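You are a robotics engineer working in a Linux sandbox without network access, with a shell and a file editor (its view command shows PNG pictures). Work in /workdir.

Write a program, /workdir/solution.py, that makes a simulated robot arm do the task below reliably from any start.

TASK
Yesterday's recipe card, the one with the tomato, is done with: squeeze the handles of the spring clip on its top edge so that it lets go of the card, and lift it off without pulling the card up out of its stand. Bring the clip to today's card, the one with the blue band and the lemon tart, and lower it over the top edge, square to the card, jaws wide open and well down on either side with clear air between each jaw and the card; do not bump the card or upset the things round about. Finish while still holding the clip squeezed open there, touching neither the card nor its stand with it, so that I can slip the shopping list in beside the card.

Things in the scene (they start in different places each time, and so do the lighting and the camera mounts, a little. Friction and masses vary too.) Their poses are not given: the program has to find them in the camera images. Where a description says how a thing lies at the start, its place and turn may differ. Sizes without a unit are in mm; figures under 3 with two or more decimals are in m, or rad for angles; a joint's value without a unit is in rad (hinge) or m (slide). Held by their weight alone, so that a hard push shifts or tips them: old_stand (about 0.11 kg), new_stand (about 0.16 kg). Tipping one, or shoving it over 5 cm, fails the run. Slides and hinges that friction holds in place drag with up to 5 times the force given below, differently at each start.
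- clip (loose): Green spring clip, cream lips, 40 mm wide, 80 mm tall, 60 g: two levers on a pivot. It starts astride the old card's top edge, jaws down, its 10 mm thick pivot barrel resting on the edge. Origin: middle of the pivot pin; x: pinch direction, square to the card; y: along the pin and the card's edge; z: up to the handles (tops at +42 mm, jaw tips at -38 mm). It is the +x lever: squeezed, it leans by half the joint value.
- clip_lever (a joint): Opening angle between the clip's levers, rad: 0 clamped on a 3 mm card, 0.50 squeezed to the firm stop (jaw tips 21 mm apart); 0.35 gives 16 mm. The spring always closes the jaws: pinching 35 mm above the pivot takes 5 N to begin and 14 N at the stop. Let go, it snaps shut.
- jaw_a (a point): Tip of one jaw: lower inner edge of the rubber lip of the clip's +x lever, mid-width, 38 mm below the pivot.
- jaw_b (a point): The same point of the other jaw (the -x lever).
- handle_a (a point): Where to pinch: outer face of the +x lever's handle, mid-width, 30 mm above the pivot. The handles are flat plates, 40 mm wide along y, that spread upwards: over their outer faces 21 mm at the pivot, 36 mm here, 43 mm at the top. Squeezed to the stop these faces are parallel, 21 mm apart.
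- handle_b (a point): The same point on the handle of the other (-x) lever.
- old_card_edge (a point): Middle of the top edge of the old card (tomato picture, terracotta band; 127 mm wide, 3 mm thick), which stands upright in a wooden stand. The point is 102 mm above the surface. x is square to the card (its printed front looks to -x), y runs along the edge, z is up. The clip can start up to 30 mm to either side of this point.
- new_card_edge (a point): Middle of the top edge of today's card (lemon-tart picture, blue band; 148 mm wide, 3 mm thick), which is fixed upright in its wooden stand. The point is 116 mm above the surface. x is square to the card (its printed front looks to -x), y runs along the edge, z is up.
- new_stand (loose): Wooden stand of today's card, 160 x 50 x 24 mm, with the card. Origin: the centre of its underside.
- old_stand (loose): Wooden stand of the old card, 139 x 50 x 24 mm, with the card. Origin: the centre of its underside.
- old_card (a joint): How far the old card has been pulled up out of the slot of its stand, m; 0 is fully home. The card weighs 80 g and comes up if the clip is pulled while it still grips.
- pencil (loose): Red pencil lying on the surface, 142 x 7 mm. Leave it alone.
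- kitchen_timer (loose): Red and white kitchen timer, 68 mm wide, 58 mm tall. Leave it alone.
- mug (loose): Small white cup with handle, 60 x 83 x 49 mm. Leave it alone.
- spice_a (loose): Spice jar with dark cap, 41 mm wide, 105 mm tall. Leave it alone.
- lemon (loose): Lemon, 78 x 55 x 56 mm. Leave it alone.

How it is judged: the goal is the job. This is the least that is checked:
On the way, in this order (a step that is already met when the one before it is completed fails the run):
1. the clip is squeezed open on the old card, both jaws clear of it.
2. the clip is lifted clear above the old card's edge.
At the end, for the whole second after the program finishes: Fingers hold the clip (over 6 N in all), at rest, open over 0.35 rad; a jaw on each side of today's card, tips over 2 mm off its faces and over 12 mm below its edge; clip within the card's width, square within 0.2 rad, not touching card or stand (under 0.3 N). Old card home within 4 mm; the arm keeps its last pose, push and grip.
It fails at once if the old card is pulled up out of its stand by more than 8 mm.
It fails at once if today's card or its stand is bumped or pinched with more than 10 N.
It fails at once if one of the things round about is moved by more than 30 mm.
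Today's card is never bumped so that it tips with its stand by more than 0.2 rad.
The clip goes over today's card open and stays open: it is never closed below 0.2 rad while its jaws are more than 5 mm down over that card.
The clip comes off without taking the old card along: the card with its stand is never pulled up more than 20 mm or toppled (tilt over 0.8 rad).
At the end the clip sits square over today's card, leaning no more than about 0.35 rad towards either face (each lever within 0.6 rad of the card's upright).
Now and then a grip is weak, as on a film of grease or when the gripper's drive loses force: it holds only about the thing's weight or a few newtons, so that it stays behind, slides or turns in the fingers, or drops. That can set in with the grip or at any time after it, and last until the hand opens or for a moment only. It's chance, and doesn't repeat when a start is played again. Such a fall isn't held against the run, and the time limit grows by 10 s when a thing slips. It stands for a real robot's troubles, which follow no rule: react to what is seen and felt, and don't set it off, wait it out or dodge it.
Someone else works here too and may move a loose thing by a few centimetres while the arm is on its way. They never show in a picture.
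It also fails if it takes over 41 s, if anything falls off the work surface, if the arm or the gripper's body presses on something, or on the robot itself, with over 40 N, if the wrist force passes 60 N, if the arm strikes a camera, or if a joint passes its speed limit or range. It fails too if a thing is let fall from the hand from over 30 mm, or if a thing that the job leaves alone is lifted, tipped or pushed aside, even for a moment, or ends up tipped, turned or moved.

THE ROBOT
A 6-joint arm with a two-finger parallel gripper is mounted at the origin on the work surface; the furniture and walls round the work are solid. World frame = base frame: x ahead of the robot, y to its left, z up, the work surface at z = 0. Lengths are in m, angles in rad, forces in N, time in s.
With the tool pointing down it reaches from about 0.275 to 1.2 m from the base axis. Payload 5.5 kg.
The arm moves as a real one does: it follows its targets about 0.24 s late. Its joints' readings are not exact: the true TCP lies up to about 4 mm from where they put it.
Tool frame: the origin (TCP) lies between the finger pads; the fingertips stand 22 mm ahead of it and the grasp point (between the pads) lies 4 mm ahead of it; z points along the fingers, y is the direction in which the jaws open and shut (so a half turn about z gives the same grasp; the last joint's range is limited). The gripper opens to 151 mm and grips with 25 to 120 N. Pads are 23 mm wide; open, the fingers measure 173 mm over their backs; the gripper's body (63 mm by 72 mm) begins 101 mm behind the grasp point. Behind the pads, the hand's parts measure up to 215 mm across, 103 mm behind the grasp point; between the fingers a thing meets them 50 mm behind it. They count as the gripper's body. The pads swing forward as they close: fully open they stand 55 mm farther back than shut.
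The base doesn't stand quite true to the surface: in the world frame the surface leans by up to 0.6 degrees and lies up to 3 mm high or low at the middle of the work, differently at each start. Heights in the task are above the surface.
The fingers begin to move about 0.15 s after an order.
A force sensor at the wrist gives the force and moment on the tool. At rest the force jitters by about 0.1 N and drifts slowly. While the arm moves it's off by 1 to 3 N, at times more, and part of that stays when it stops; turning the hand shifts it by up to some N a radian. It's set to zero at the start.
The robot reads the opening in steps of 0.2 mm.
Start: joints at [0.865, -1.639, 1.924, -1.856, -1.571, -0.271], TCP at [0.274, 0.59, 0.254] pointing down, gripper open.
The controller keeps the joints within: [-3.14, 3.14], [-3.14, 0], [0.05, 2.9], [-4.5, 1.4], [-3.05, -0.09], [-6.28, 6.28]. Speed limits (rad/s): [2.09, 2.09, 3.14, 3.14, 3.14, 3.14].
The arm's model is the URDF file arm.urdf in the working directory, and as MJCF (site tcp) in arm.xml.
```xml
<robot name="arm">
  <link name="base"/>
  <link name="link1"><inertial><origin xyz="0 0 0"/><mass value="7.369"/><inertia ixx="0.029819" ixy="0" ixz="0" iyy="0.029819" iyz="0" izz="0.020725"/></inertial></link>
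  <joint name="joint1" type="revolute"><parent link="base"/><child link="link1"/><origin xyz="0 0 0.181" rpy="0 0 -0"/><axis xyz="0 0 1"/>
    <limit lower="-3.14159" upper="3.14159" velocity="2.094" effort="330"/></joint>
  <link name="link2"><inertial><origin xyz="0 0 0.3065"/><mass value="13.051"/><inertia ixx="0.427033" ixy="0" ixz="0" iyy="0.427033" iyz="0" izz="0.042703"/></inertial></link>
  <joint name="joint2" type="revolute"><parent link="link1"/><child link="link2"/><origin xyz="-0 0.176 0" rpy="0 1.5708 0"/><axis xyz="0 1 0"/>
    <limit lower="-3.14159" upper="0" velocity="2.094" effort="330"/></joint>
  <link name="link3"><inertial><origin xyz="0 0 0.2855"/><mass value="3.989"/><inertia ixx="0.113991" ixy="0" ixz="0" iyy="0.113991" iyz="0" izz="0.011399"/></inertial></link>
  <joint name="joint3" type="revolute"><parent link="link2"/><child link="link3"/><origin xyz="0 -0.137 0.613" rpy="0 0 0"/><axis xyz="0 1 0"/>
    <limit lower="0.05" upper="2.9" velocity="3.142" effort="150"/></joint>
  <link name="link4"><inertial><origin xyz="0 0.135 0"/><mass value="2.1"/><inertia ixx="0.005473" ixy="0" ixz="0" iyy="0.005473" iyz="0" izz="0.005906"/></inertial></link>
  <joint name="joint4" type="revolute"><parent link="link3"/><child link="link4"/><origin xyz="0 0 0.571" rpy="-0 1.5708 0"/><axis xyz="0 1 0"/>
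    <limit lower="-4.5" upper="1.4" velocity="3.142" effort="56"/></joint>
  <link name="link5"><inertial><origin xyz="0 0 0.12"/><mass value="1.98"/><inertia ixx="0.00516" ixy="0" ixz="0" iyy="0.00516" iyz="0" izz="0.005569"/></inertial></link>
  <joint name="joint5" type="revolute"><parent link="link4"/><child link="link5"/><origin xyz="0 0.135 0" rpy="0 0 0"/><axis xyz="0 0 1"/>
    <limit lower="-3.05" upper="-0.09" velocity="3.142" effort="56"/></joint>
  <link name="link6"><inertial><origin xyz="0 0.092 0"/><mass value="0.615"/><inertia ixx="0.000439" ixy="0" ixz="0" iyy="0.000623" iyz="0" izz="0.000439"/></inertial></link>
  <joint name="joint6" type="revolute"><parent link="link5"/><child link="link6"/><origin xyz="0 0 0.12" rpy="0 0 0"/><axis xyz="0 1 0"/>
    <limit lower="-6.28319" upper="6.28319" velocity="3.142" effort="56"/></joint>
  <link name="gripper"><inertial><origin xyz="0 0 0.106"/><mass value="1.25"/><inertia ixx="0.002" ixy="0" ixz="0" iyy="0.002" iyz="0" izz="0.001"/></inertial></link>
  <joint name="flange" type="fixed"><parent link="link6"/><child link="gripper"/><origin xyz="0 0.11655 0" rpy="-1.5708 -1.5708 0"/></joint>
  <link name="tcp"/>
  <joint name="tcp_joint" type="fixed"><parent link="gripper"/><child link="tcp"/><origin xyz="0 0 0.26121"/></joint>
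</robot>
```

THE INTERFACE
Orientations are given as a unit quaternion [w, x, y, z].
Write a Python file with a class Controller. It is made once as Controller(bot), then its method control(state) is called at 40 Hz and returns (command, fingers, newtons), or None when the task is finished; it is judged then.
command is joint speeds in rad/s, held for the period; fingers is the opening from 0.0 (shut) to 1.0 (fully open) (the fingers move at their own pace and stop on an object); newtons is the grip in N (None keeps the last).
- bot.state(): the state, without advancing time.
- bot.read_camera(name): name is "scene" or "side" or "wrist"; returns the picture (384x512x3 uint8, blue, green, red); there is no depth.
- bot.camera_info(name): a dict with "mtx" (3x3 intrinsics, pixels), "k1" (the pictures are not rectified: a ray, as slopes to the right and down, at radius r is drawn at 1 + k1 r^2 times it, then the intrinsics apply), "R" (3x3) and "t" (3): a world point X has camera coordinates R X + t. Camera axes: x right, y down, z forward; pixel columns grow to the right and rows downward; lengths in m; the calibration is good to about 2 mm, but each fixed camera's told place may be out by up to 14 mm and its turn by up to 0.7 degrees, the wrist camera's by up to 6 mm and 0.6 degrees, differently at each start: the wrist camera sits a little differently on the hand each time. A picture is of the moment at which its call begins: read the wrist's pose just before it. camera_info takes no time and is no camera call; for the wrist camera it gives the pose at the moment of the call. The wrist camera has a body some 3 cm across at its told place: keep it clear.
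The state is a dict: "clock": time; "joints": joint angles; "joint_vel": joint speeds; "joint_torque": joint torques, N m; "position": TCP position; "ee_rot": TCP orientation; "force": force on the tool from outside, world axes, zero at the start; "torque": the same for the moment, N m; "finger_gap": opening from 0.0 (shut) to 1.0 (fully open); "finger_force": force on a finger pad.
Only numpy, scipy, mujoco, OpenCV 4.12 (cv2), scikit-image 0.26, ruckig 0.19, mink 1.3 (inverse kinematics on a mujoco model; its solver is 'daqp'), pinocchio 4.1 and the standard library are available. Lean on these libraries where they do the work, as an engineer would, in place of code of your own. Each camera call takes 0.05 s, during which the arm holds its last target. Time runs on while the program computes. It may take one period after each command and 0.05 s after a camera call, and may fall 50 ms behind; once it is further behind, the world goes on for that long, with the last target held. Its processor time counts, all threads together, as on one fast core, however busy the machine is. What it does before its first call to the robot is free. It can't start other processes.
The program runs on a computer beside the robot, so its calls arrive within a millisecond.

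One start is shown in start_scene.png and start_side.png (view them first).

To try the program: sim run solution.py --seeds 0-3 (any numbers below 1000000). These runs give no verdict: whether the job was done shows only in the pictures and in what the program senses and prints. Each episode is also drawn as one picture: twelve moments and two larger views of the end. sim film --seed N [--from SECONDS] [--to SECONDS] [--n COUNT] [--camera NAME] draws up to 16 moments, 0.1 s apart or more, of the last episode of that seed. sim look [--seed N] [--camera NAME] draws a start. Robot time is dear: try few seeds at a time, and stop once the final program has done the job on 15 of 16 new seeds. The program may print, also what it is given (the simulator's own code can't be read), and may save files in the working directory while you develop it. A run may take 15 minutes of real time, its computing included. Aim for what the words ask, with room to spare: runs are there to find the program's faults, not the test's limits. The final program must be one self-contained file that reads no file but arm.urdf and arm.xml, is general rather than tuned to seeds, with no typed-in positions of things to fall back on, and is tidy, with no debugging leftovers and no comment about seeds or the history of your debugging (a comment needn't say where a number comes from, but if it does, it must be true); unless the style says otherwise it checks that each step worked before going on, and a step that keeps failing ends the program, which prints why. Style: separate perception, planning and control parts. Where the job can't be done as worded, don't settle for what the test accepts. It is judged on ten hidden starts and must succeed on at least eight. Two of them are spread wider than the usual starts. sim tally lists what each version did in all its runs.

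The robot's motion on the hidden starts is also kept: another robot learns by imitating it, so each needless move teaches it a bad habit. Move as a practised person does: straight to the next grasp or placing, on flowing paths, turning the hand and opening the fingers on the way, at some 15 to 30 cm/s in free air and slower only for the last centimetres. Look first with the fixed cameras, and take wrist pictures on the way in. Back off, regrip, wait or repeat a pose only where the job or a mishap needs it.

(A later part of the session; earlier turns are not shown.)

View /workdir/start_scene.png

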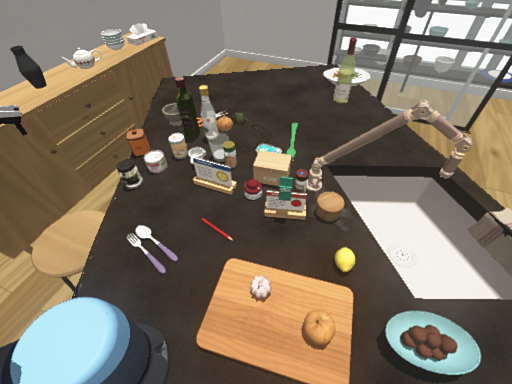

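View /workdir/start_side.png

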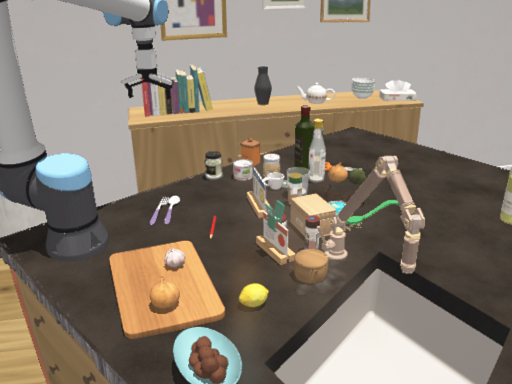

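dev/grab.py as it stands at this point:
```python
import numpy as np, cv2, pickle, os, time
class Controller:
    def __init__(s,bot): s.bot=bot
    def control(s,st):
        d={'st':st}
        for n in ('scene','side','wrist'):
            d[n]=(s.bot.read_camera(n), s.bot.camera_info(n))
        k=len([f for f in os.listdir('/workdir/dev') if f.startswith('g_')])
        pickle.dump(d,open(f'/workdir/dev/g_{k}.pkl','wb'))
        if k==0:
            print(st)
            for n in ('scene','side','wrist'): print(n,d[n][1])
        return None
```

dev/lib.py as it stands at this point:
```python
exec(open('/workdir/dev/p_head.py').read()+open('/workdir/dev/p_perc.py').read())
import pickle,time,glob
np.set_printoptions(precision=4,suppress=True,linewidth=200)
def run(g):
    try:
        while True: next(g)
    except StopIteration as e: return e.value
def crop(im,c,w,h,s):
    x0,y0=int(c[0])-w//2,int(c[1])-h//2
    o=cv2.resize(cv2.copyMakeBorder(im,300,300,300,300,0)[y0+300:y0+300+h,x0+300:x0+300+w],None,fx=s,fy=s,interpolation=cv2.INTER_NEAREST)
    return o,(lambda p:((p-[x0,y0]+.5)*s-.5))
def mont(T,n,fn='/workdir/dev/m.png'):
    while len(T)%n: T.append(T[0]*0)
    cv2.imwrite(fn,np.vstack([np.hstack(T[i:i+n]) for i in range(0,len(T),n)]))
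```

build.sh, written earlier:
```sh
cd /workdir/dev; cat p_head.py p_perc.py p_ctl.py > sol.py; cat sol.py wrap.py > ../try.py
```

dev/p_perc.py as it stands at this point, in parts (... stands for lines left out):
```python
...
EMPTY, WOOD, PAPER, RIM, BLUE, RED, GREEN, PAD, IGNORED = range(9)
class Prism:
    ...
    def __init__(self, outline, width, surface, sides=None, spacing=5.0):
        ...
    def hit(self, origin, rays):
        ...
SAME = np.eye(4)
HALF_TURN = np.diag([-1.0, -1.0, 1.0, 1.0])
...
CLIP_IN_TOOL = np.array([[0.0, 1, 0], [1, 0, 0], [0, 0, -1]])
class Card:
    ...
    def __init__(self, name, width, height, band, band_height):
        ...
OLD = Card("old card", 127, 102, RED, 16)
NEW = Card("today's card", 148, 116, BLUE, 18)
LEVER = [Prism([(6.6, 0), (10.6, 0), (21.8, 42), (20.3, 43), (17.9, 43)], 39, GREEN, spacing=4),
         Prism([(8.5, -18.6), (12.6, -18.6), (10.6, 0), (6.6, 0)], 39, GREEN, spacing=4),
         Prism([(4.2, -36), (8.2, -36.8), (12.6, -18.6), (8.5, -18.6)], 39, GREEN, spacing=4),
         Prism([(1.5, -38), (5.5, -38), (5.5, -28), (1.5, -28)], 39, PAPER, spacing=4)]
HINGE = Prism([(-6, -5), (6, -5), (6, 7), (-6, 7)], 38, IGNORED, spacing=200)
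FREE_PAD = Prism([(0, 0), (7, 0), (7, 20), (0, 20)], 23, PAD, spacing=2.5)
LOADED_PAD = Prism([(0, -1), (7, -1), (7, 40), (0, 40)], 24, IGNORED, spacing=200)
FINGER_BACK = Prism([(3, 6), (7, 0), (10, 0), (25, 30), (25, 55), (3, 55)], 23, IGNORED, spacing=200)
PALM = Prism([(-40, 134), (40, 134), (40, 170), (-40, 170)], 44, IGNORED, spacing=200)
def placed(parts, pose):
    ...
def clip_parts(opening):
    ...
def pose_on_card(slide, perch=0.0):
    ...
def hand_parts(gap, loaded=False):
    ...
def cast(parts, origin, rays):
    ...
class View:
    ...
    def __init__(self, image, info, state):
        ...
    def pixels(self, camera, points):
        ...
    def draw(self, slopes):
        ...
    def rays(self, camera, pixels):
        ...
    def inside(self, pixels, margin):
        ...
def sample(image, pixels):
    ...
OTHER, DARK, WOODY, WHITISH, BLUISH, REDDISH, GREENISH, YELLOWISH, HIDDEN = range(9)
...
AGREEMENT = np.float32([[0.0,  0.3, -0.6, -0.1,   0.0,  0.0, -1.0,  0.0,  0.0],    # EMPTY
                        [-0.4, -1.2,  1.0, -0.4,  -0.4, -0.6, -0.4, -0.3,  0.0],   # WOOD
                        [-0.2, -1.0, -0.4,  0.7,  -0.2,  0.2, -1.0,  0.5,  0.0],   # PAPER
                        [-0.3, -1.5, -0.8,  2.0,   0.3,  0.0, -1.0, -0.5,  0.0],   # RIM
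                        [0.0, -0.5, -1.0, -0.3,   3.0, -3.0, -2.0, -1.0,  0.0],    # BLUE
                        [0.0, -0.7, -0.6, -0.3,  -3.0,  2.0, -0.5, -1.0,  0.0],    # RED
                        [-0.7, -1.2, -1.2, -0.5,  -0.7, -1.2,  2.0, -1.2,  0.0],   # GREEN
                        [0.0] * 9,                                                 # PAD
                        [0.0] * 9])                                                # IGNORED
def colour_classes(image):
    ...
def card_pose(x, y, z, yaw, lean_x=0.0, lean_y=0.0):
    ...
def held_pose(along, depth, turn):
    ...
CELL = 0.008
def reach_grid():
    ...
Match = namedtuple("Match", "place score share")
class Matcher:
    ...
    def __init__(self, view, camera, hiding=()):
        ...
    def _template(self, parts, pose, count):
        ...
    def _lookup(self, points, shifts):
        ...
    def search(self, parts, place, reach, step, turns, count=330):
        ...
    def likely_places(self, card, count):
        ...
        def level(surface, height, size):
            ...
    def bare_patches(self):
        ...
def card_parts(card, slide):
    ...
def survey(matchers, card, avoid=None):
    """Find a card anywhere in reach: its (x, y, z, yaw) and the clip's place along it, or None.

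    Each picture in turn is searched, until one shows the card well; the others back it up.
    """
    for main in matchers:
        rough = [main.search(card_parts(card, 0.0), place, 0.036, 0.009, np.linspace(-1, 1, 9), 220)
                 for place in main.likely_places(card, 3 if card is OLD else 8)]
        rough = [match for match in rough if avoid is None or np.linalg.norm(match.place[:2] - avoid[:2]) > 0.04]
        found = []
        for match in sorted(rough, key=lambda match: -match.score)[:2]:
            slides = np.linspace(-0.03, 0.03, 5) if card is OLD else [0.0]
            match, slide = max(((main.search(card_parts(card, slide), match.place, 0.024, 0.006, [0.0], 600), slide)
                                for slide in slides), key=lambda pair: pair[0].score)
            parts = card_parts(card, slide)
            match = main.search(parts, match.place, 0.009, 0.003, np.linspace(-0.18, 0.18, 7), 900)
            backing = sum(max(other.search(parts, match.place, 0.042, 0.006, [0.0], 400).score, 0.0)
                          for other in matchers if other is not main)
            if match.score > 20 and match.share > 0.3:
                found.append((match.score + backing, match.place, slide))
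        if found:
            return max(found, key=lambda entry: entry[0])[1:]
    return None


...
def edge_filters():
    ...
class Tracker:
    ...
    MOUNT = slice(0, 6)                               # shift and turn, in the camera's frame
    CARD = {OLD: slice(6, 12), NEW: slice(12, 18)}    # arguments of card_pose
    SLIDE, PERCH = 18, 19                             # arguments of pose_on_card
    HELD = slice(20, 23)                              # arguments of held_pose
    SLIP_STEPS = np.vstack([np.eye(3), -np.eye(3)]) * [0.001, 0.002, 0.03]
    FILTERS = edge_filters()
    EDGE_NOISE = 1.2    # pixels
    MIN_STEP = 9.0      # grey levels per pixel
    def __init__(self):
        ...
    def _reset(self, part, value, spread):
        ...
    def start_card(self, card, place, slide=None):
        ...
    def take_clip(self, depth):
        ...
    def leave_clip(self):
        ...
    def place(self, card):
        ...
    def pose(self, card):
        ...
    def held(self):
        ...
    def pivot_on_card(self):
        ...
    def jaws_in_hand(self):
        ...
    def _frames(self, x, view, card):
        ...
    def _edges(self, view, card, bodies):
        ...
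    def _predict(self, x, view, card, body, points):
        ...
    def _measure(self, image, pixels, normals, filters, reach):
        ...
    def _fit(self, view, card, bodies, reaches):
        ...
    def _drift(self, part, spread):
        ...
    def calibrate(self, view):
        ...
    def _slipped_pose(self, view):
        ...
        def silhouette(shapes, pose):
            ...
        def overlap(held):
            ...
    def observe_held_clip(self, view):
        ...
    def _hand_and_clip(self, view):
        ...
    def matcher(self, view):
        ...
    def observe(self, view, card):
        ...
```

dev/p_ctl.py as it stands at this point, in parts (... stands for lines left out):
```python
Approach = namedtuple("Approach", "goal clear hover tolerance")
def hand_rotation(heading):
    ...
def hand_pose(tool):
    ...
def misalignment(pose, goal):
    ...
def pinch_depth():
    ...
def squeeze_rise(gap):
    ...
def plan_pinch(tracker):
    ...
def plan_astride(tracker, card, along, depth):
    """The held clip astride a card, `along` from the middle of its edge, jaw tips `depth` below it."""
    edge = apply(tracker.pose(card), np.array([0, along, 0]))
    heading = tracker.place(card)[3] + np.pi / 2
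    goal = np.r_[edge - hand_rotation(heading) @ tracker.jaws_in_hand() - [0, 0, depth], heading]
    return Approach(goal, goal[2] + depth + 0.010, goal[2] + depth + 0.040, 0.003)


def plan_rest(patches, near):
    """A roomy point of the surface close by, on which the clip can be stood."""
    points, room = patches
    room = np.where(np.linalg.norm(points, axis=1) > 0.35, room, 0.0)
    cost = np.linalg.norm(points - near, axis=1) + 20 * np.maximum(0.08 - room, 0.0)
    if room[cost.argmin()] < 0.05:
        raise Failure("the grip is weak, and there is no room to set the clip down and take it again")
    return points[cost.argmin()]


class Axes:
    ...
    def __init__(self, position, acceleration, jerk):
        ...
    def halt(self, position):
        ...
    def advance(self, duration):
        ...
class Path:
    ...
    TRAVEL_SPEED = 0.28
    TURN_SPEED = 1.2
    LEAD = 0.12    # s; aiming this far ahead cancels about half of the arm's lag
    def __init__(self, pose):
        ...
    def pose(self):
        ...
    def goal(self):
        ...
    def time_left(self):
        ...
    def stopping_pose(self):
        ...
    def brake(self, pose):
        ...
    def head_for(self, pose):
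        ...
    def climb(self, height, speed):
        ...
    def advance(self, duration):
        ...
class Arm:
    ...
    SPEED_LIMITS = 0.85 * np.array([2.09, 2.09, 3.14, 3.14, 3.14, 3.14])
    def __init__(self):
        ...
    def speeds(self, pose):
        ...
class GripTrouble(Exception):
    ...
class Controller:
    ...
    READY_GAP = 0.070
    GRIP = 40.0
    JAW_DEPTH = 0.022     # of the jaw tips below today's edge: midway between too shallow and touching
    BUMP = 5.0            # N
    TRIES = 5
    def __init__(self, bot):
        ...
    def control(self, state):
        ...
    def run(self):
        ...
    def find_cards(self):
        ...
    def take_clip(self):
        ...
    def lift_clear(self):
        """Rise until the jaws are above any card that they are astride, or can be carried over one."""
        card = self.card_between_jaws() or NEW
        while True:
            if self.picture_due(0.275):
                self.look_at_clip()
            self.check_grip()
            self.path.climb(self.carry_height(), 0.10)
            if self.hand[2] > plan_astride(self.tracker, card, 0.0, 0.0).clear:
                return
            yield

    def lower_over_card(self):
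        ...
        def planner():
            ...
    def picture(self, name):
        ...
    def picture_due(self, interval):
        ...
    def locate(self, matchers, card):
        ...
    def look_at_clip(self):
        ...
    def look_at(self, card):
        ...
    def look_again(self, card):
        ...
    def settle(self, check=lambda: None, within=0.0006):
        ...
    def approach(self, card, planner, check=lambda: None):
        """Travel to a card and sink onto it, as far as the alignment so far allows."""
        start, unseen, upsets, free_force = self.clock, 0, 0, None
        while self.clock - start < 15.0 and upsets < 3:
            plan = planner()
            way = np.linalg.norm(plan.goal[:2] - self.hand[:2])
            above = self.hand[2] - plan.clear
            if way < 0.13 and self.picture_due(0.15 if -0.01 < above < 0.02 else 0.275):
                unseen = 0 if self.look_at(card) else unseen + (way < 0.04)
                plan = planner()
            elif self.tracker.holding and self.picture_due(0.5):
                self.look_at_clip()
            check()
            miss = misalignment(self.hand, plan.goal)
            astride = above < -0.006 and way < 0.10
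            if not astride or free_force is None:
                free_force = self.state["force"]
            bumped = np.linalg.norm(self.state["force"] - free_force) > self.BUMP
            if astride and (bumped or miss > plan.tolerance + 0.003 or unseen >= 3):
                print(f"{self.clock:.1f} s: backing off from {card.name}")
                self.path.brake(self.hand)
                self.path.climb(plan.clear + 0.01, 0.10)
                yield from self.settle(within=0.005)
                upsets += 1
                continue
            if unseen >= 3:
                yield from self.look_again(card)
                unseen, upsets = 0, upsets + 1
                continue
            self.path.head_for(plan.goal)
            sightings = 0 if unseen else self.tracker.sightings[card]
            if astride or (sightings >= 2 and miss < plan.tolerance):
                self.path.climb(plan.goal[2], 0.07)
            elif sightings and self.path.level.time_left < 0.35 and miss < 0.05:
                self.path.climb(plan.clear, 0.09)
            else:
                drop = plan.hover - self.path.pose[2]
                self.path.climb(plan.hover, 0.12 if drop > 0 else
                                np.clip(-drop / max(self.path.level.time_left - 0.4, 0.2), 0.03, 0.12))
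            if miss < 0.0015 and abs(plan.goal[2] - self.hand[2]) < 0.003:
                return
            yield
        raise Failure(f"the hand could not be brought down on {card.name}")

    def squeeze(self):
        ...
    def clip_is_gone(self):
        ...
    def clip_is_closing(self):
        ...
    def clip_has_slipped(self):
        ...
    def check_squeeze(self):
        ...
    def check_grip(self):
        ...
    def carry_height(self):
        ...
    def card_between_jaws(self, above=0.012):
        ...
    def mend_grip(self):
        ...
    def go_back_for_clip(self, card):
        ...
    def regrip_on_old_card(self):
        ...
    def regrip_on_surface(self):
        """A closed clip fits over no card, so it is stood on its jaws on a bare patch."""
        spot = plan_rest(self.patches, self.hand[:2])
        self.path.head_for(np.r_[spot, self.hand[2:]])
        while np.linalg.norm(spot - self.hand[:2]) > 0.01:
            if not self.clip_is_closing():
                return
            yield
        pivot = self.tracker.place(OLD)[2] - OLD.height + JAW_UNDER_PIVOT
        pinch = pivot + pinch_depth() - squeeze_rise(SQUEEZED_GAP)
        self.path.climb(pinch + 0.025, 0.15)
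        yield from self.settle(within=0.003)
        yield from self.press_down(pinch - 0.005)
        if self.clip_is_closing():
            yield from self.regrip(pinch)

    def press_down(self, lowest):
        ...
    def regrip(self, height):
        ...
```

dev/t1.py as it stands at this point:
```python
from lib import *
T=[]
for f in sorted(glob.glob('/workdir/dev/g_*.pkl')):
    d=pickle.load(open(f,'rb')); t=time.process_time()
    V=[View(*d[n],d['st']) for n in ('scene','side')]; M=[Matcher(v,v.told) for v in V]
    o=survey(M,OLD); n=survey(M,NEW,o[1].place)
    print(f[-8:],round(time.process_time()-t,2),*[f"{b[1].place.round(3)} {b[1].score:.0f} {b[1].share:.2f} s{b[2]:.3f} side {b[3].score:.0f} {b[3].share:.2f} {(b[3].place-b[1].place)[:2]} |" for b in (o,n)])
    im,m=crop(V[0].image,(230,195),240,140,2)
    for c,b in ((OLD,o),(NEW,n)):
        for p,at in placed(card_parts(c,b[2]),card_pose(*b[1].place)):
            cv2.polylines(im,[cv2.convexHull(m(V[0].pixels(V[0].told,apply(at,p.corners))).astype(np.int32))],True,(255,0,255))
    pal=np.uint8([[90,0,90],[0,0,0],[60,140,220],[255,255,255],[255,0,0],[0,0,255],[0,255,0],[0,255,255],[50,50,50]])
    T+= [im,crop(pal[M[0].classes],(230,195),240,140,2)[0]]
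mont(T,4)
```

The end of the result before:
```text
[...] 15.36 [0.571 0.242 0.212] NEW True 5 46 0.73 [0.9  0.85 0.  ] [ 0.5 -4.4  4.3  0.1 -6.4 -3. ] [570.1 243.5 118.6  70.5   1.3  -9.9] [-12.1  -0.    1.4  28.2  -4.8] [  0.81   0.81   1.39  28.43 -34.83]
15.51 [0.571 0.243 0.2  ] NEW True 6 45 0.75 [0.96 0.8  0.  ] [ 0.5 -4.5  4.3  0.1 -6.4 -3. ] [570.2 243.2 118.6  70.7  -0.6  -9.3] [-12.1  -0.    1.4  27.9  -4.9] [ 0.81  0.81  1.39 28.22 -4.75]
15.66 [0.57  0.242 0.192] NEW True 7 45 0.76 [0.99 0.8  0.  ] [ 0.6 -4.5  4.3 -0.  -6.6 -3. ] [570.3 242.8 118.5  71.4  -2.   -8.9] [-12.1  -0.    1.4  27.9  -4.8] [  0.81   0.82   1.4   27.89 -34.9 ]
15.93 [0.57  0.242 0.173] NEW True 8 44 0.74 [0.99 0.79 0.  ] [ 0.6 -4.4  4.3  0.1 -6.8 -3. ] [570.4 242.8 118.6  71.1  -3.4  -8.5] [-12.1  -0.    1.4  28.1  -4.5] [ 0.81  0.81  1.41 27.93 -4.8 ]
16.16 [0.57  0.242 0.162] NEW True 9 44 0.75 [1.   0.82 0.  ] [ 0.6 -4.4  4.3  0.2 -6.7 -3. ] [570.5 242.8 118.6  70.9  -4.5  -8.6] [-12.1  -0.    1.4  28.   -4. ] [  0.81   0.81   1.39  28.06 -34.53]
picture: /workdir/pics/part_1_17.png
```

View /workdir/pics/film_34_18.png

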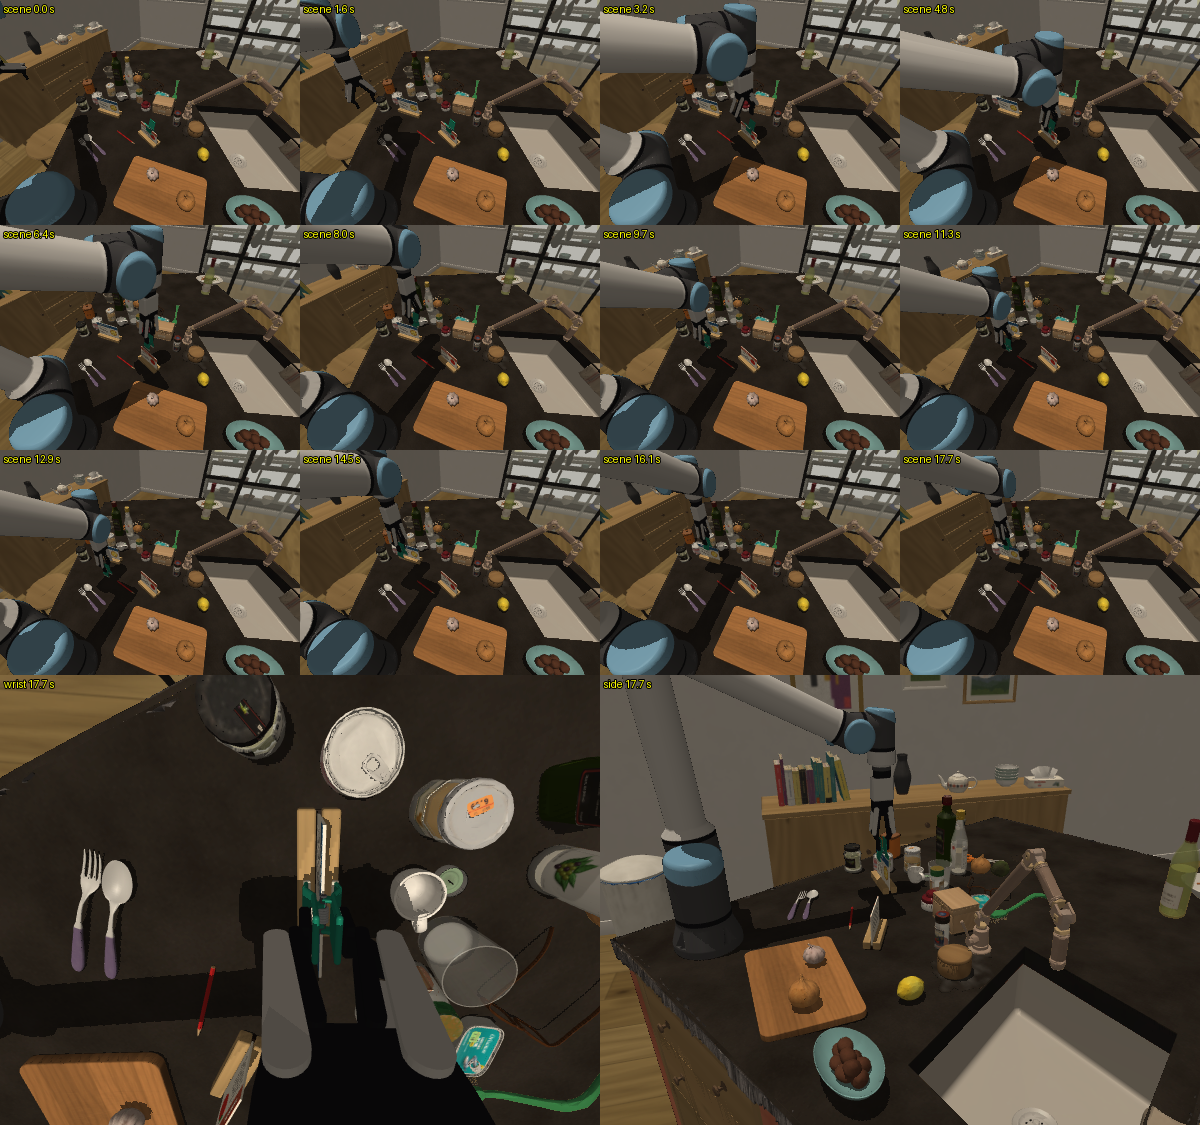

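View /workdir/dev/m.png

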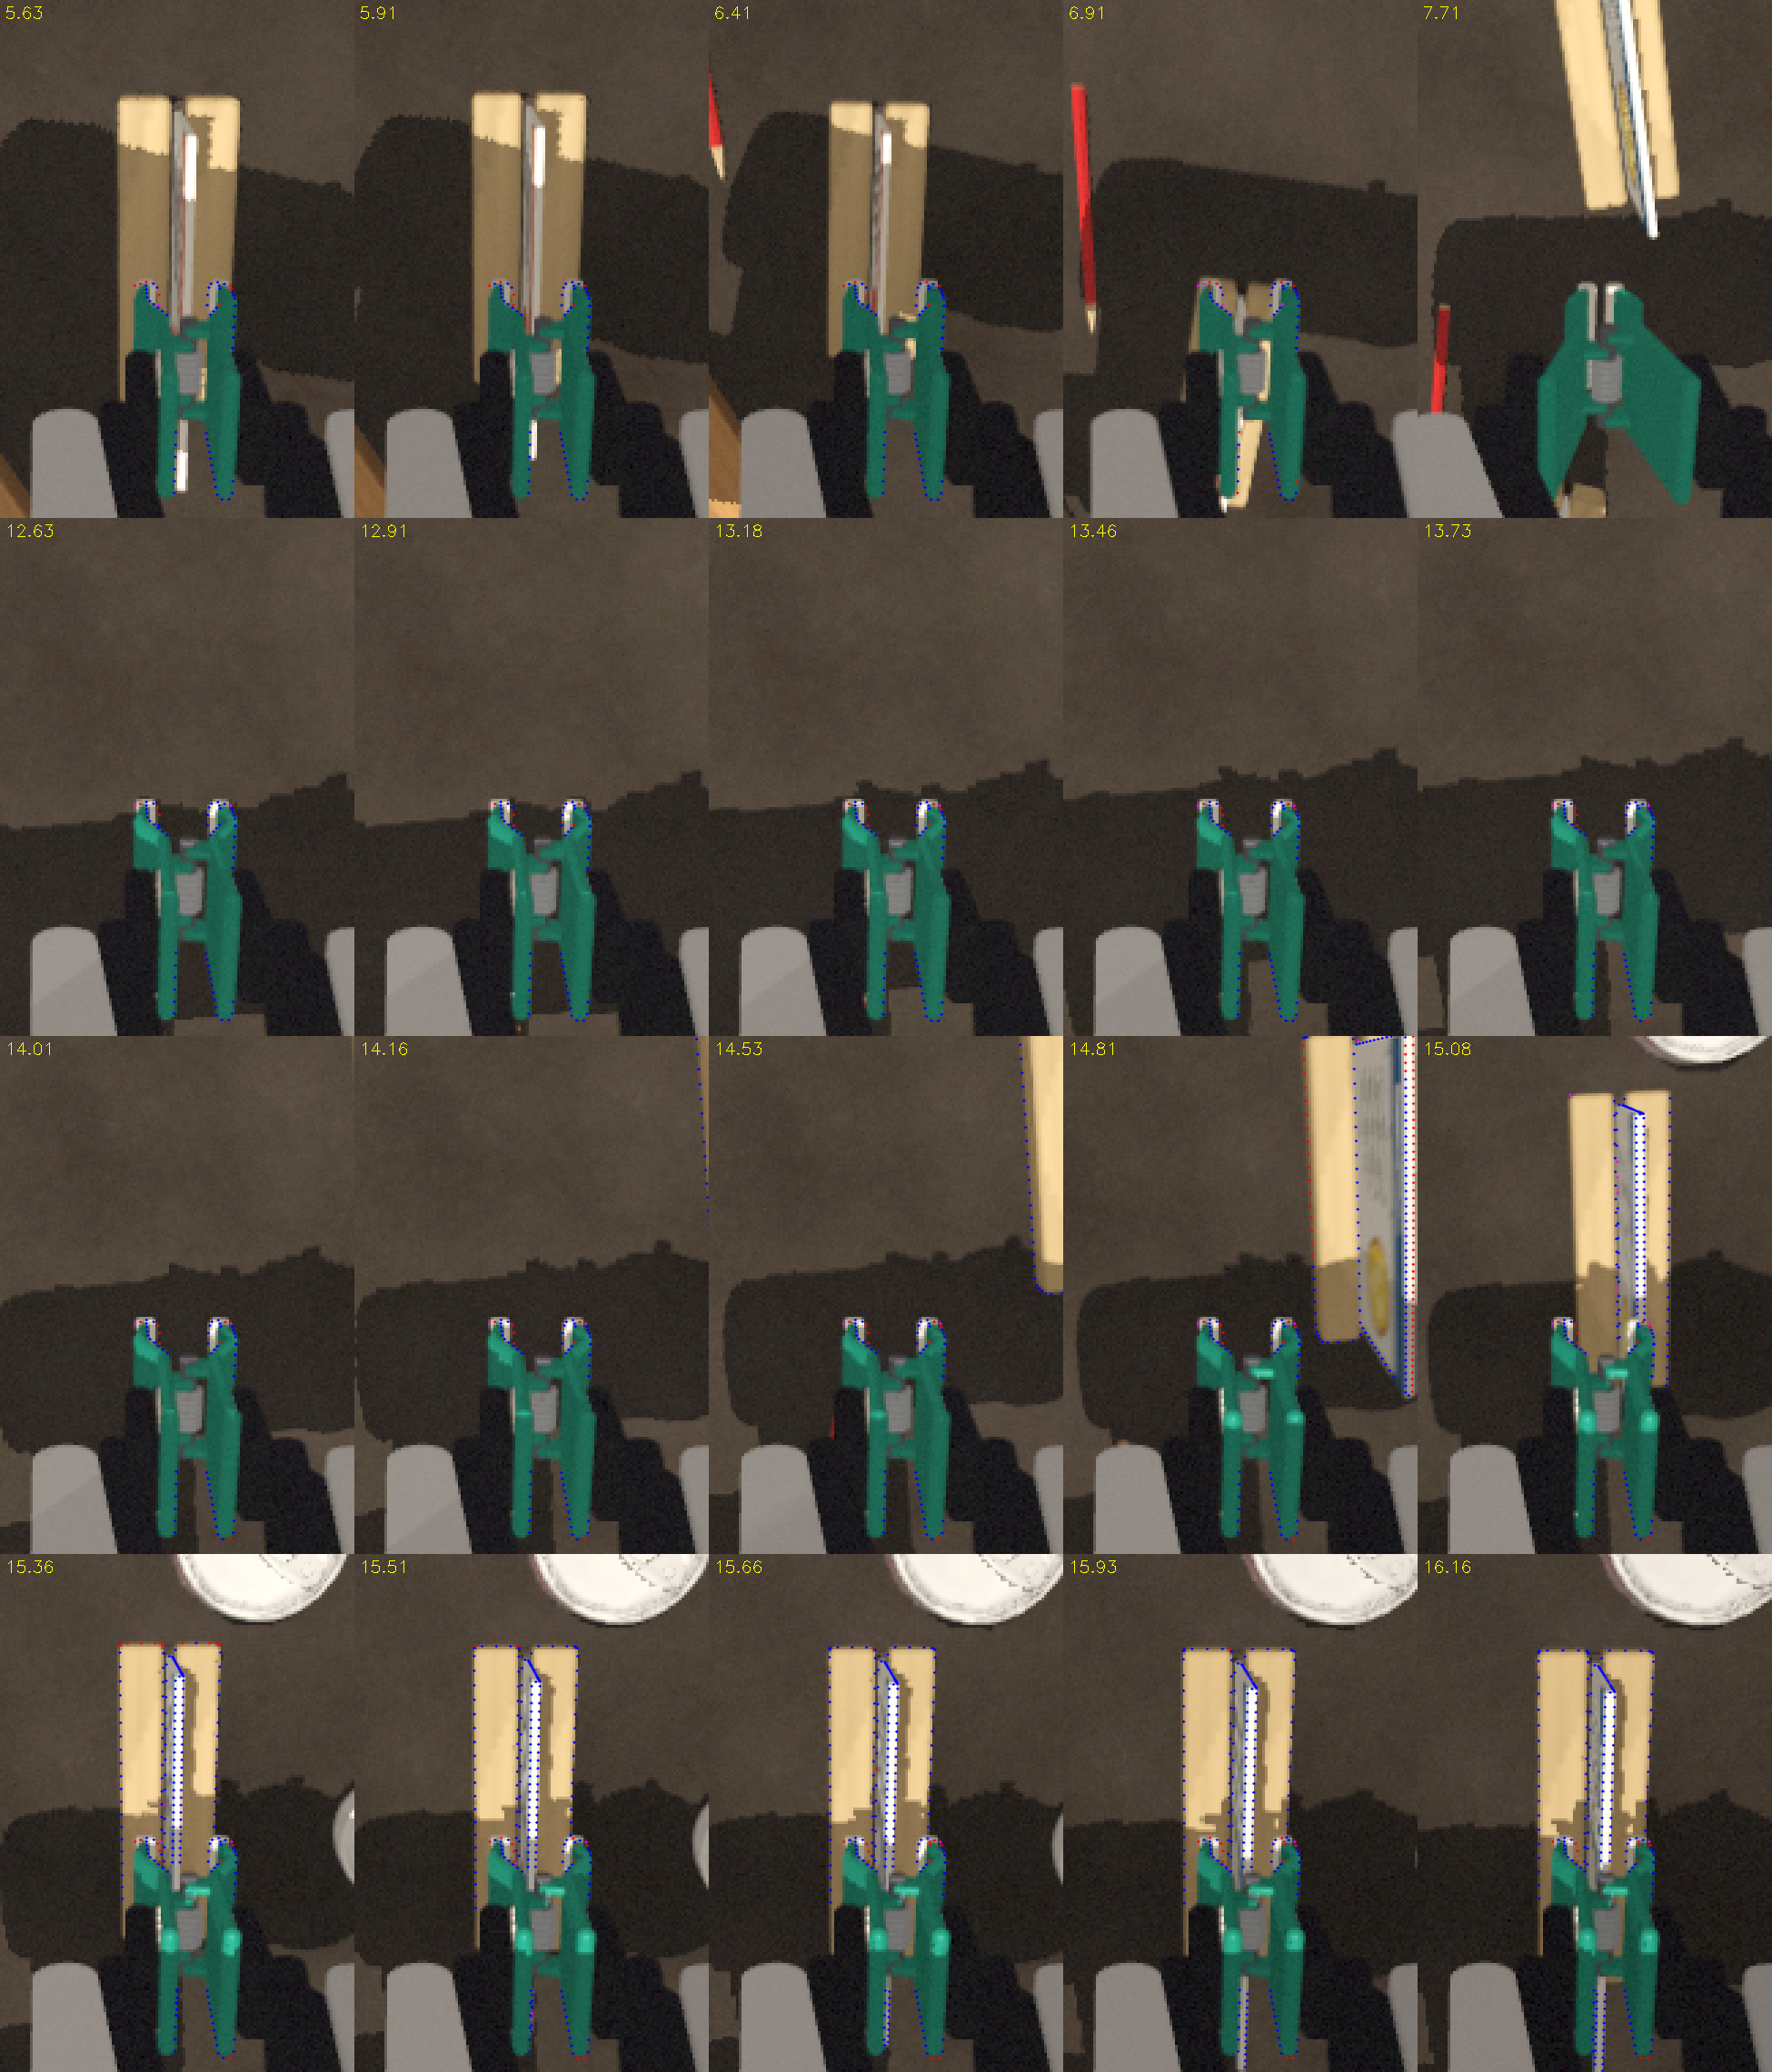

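```bash
cd /workdir/dev; python - <<'E'
s=open('p_perc.py').read()
s=s.replace('''    for main in matchers:
        rough''','''    found = []
    for main in matchers:
        rough''').replace("        found = []\n        for match in sorted","        for match in sorted")
s=s.replace('''                found.append((match.score + backing, match.place, slide))
        if found:
            return max(found, key=lambda entry: entry[0])[1:]
    return None''','''                found.append((match.score + backing, match, slide))
        if any(match.score > 50 and match.share > 0.45 for _, match, _ in found):
            break
    if not found:
        return None
    _, match, slide = max(found, key=lambda entry: entry[0])
    return match.place, slide''')
open('p_perc.py','w').write(s)
s=open('p_ctl.py').read()
s=s.replace('''def plan_rest(patches, near):
    """A roomy point of the surface close by, on which the clip can be stood."""
    points, room = patches
''','''def plan_rest(tracker, patches, near):
    """A roomy point of the surface close by, on which the clip can be stood."""
    points, room = patches
    for card in (OLD, NEW):
        room = np.minimum(room, np.linalg.norm(points - tracker.place(card)[:2], axis=1) - card.width / 2)
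''')
s=s.replace('''        spot = plan_rest(self.patches, self.hand[:2])
        self.path.head_for(np.r_[spot, self.hand[2:]])
        while np.linalg.norm(spot - self.hand[:2]) > 0.01:
            if not self.clip_is_closing():
                return
''','''        spot = plan_rest(self.tracker, self.patches, self.hand[:2])
        self.path.climb(self.carry_height(), 0.12)
        while np.linalg.norm(spot - self.hand[:2]) > 0.01:
            if not self.clip_is_closing():
                return
            if self.hand[2] > self.carry_height() - 0.025:
                self.path.head_for(np.r_[spot, self.path.goal[2:]])
''')
s=s.replace('''            self.path.climb(self.carry_height(), 0.10)
            if self.hand[2] > plan_astride(self.tracker, card, 0.0, 0.0).clear:
''','''            self.path.climb(self.carry_height(), 0.07 if self.card_between_jaws(above=-0.006) else 0.15)
            if self.hand[2] > plan_astride(self.tracker, card, 0.0, 0.0).clear:
''')
s=s.replace('''            elif sightings and self.path.level.time_left < 0.35 and miss < 0.05:
                self.path.climb(plan.clear, 0.09)
''','''            elif sightings and self.path.level.time_left < 0.35 and miss < 0.05:
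                self.path.climb(plan.clear, 0.09)
            elif sightings and way < 0.06 and self.path.pose[2] < plan.hover - 0.005:
                self.path.climb(plan.clear, 0.03)
''')
open('p_ctl.py','w').write(s)
E
sh build.sh; cd ..; sim run dev/grab.py --seeds 100-115 | tail -1; cd dev
cat > t1.py <<'E'
from lib import *
T=[]
for f in sorted(glob.glob('/workdir/dev/g_*.pkl')):
    d=pickle.load(open(f,'rb')); t=time.process_time()
    V=[View(*d[n],d['st']) for n in ('scene','side')]; M=[Matcher(v,v.told) for v in V]
    o=survey(M,OLD); n=survey(M,NEW,o[0]); t=time.process_time()-t
    o2=survey(M[1:],OLD); n2=survey(M[1:],NEW,o[0])
    print(f[-8:],round(t,2),o[0].round(3),n[0].round(3),'side only:',*[(b[0]-a[0]).round(2)[[0,1,3]] if b else None for a,b in ((o,o2),(n,n2))])
    im,m=crop(V[0].image,(230,195),240,140,2)
    for c,b in ((OLD,o),(NEW,n)):
        for p,at in placed(card_parts(c,b[1]),card_pose(*b[0])):
            cv2.polylines(im,[cv2.convexHull(m(V[0].pixels(V[0].told,apply(at,p.corners))).astype(np.int32))],True,(255,0,255))
    T+= [im]
mont(T,4)
E
OMP_NUM_THREADS=1 python t1.py
```

View /workdir/dev/m.png

```text
16 run
/g_0.pkl 0.18 [ 0.485  0.165  0.102 -0.44 ] [ 0.554 -0.168  0.116  0.19 ] side only: [-0.01  0.01  0.  ] [-0.01  0.    0.  ]
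/g_1.pkl 0.21 [0.578 0.212 0.102 0.25 ] [ 0.437 -0.232  0.116  0.19 ] side only: [ 0.   -0.03  0.  ] [ 0.01 -0.02  0.  ]
g_10.pkl 0.18 [ 0.43  -0.185  0.102  0.25 ] [0.563 0.222 0.116 0.38 ] side only: [-0.01 -0.    0.  ] [-0.01  0.    0.  ]
g_11.pkl 0.18 [0.553 0.111 0.102 0.   ] [ 0.466 -0.261  0.116 -0.25 ] side only: [0.02 0.03 0.  ] [ 0.27  0.33 -0.32]
g_12.pkl 0.18 [ 0.474 -0.159  0.102 -0.31 ] [ 0.501  0.083  0.116 -0.38 ] side only: [ 0.   -0.04  0.  ] [ 0.   -0.04  0.  ]
g_13.pkl 0.17 [ 0.502 -0.108  0.102  0.   ] [0.417 0.143 0.116 0.06 ] side only: [-0.    0.06  0.06] [-0.    0.07  0.  ]
g_14.pkl 0.19 [ 0.572 -0.064  0.102  0.06 ] [ 0.474  0.059  0.116 -0.12 ] side only: [-0.01 -0.03  0.  ] [-0.   -0.02  0.05]
g_15.pkl 0.18 [ 0.56   0.189  0.102 -0.37 ] [ 0.463 -0.042  0.116  0.37 ] side only: [-0.03 -0.01 -0.07] [-0.03 -0.02  0.  ]
g_16.pkl 0.18 [ 0.531  0.114  0.102 -0.37 ] [ 0.497 -0.159  0.116 -0.12 ] side only: [-0.   -0.   -0.07] [ 0.22  0.2  -0.44]
g_17.pkl 0.18 [ 0.464 -0.208  0.102  0.38 ] [0.484 0.124 0.116 0.37 ] side only: [-0.   -0.01  0.  ] [ 0.   -0.03 -0.06]
g_18.pkl 0.18 [ 0.594 -0.118  0.102  0.   ] [ 0.546  0.172  0.116 -0.25 ] side only: [-0.01 -0.02  0.  ] [-0.01 -0.03 -0.06]
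g_19.pkl 0.17 [ 0.518 -0.258  0.102 -0.25 ] [0.505 0.198 0.116 0.44 ] side only: [-0.02  0.    0.  ] [-0.02 -0.01  0.  ]
/g_2.pkl 0.17 [ 0.494 -0.175  0.102  0.38 ] [ 0.507  0.255  0.116 -0.06 ] side only: [-0.   -0.02  0.06] [ 0.22 -0.24 -0.5 ]
g_20.pkl 0.18 [0.413 0.154 0.102 0.44 ] [ 0.537 -0.176  0.116  0.   ] side only: [ 0.03  0.04 -0.06] [0.03 0.03 0.  ]
g_21.pkl 0.17 [ 0.467 -0.272  0.102 -0.13 ] [0.436 0.129 0.116 0.   ] side only: [-0.   -0.01  0.  ] [0.   0.01 0.  ]
g_22.pkl 0.17 [0.489 0.04  0.102 0.32 ] [ 0.455 -0.261  0.116  0.37 ] side only: [ 0.01 -0.01  0.06] [ 0.01 -0.01  0.01]
g_23.pkl 0.18 [ 0.575 -0.137  0.102 -0.25 ] [0.571 0.173 0.116 0.19 ] side only: [0.02 0.02 0.  ] [0.01 0.02 0.  ]
g_24.pkl 0.16 [ 0.529 -0.058  0.102  0.   ] [ 0.487  0.158  0.116 -0.13 ] side only: [-0.   -0.01  0.  ] [ 0.   -0.01  0.  ]
g_25.pkl 0.17 [0.426 0.232 0.102 0.31 ] [ 0.537 -0.205  0.116 -0.06 ] side only: [-0.01 -0.01 -0.06] [-0. -0.  0.]
g_26.pkl 0.17 [0.594 0.124 0.102 0.13 ] [ 0.428 -0.023  0.116  0.06 ] side only: [0.01 0.   0.06] [ 0.01  0.   -0.06]
g_27.pkl 0.17 [ 0.522 -0.167  0.102  0.31 ] [ 0.428  0.148  0.116 -0.06 ] side only: [0.   0.01 0.  ] [0.01 0.01 0.  ]
/g_3.pkl 0.17 [ 0.464 -0.193  0.102  0.37 ] [ 0.469  0.238  0.116 -0.25 ] side only: [0.02 0.01 0.07] [0.02 0.02 0.  ]
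/g_4.pkl 0.18 [ 0.5   -0.202  0.102  0.   ] [ 0.436  0.219  0.116 -0.31 ] side only: [-0.   -0.01  0.  ] [-0.01 -0.    0.06]
/g_5.pkl 0.2 [ 0.456  0.24   0.102 -0.31 ] [ 0.517 -0.052  0.116 -0.25 ] side only: [-0.01  0.03  0.  ] [-0.01  0.03  0.  ]
/g_6.pkl 0.18 [ 0.531 -0.186  0.102  0.31 ] [ 0.442  0.235  0.116 -0.38 ] side only: [-0.    0.01  0.07] [ 0.01  0.01 -0.06]
/g_7.pkl 0.19 [ 0.477 -0.044  0.102 -0.25 ] [0.566 0.097 0.116 0.31 ] side only: [-0.    0.02  0.  ] [-0.01  0.02  0.06]
/g_8.pkl 0.18 [0.386 0.303 0.102 0.32 ] [ 0.551 -0.114  0.116 -0.12 ] side only: [-0.01 -0.02 -0.07] [ 0.18  0.13 -0.32]
/g_9.pkl 0.17 [ 0.519 -0.003  0.102 -0.18 ] [0.498 0.257 0.116 0.37 ] side only: [-0.01  0.02 -0.01] [ 0.23 -0.85  0.2 ]
```

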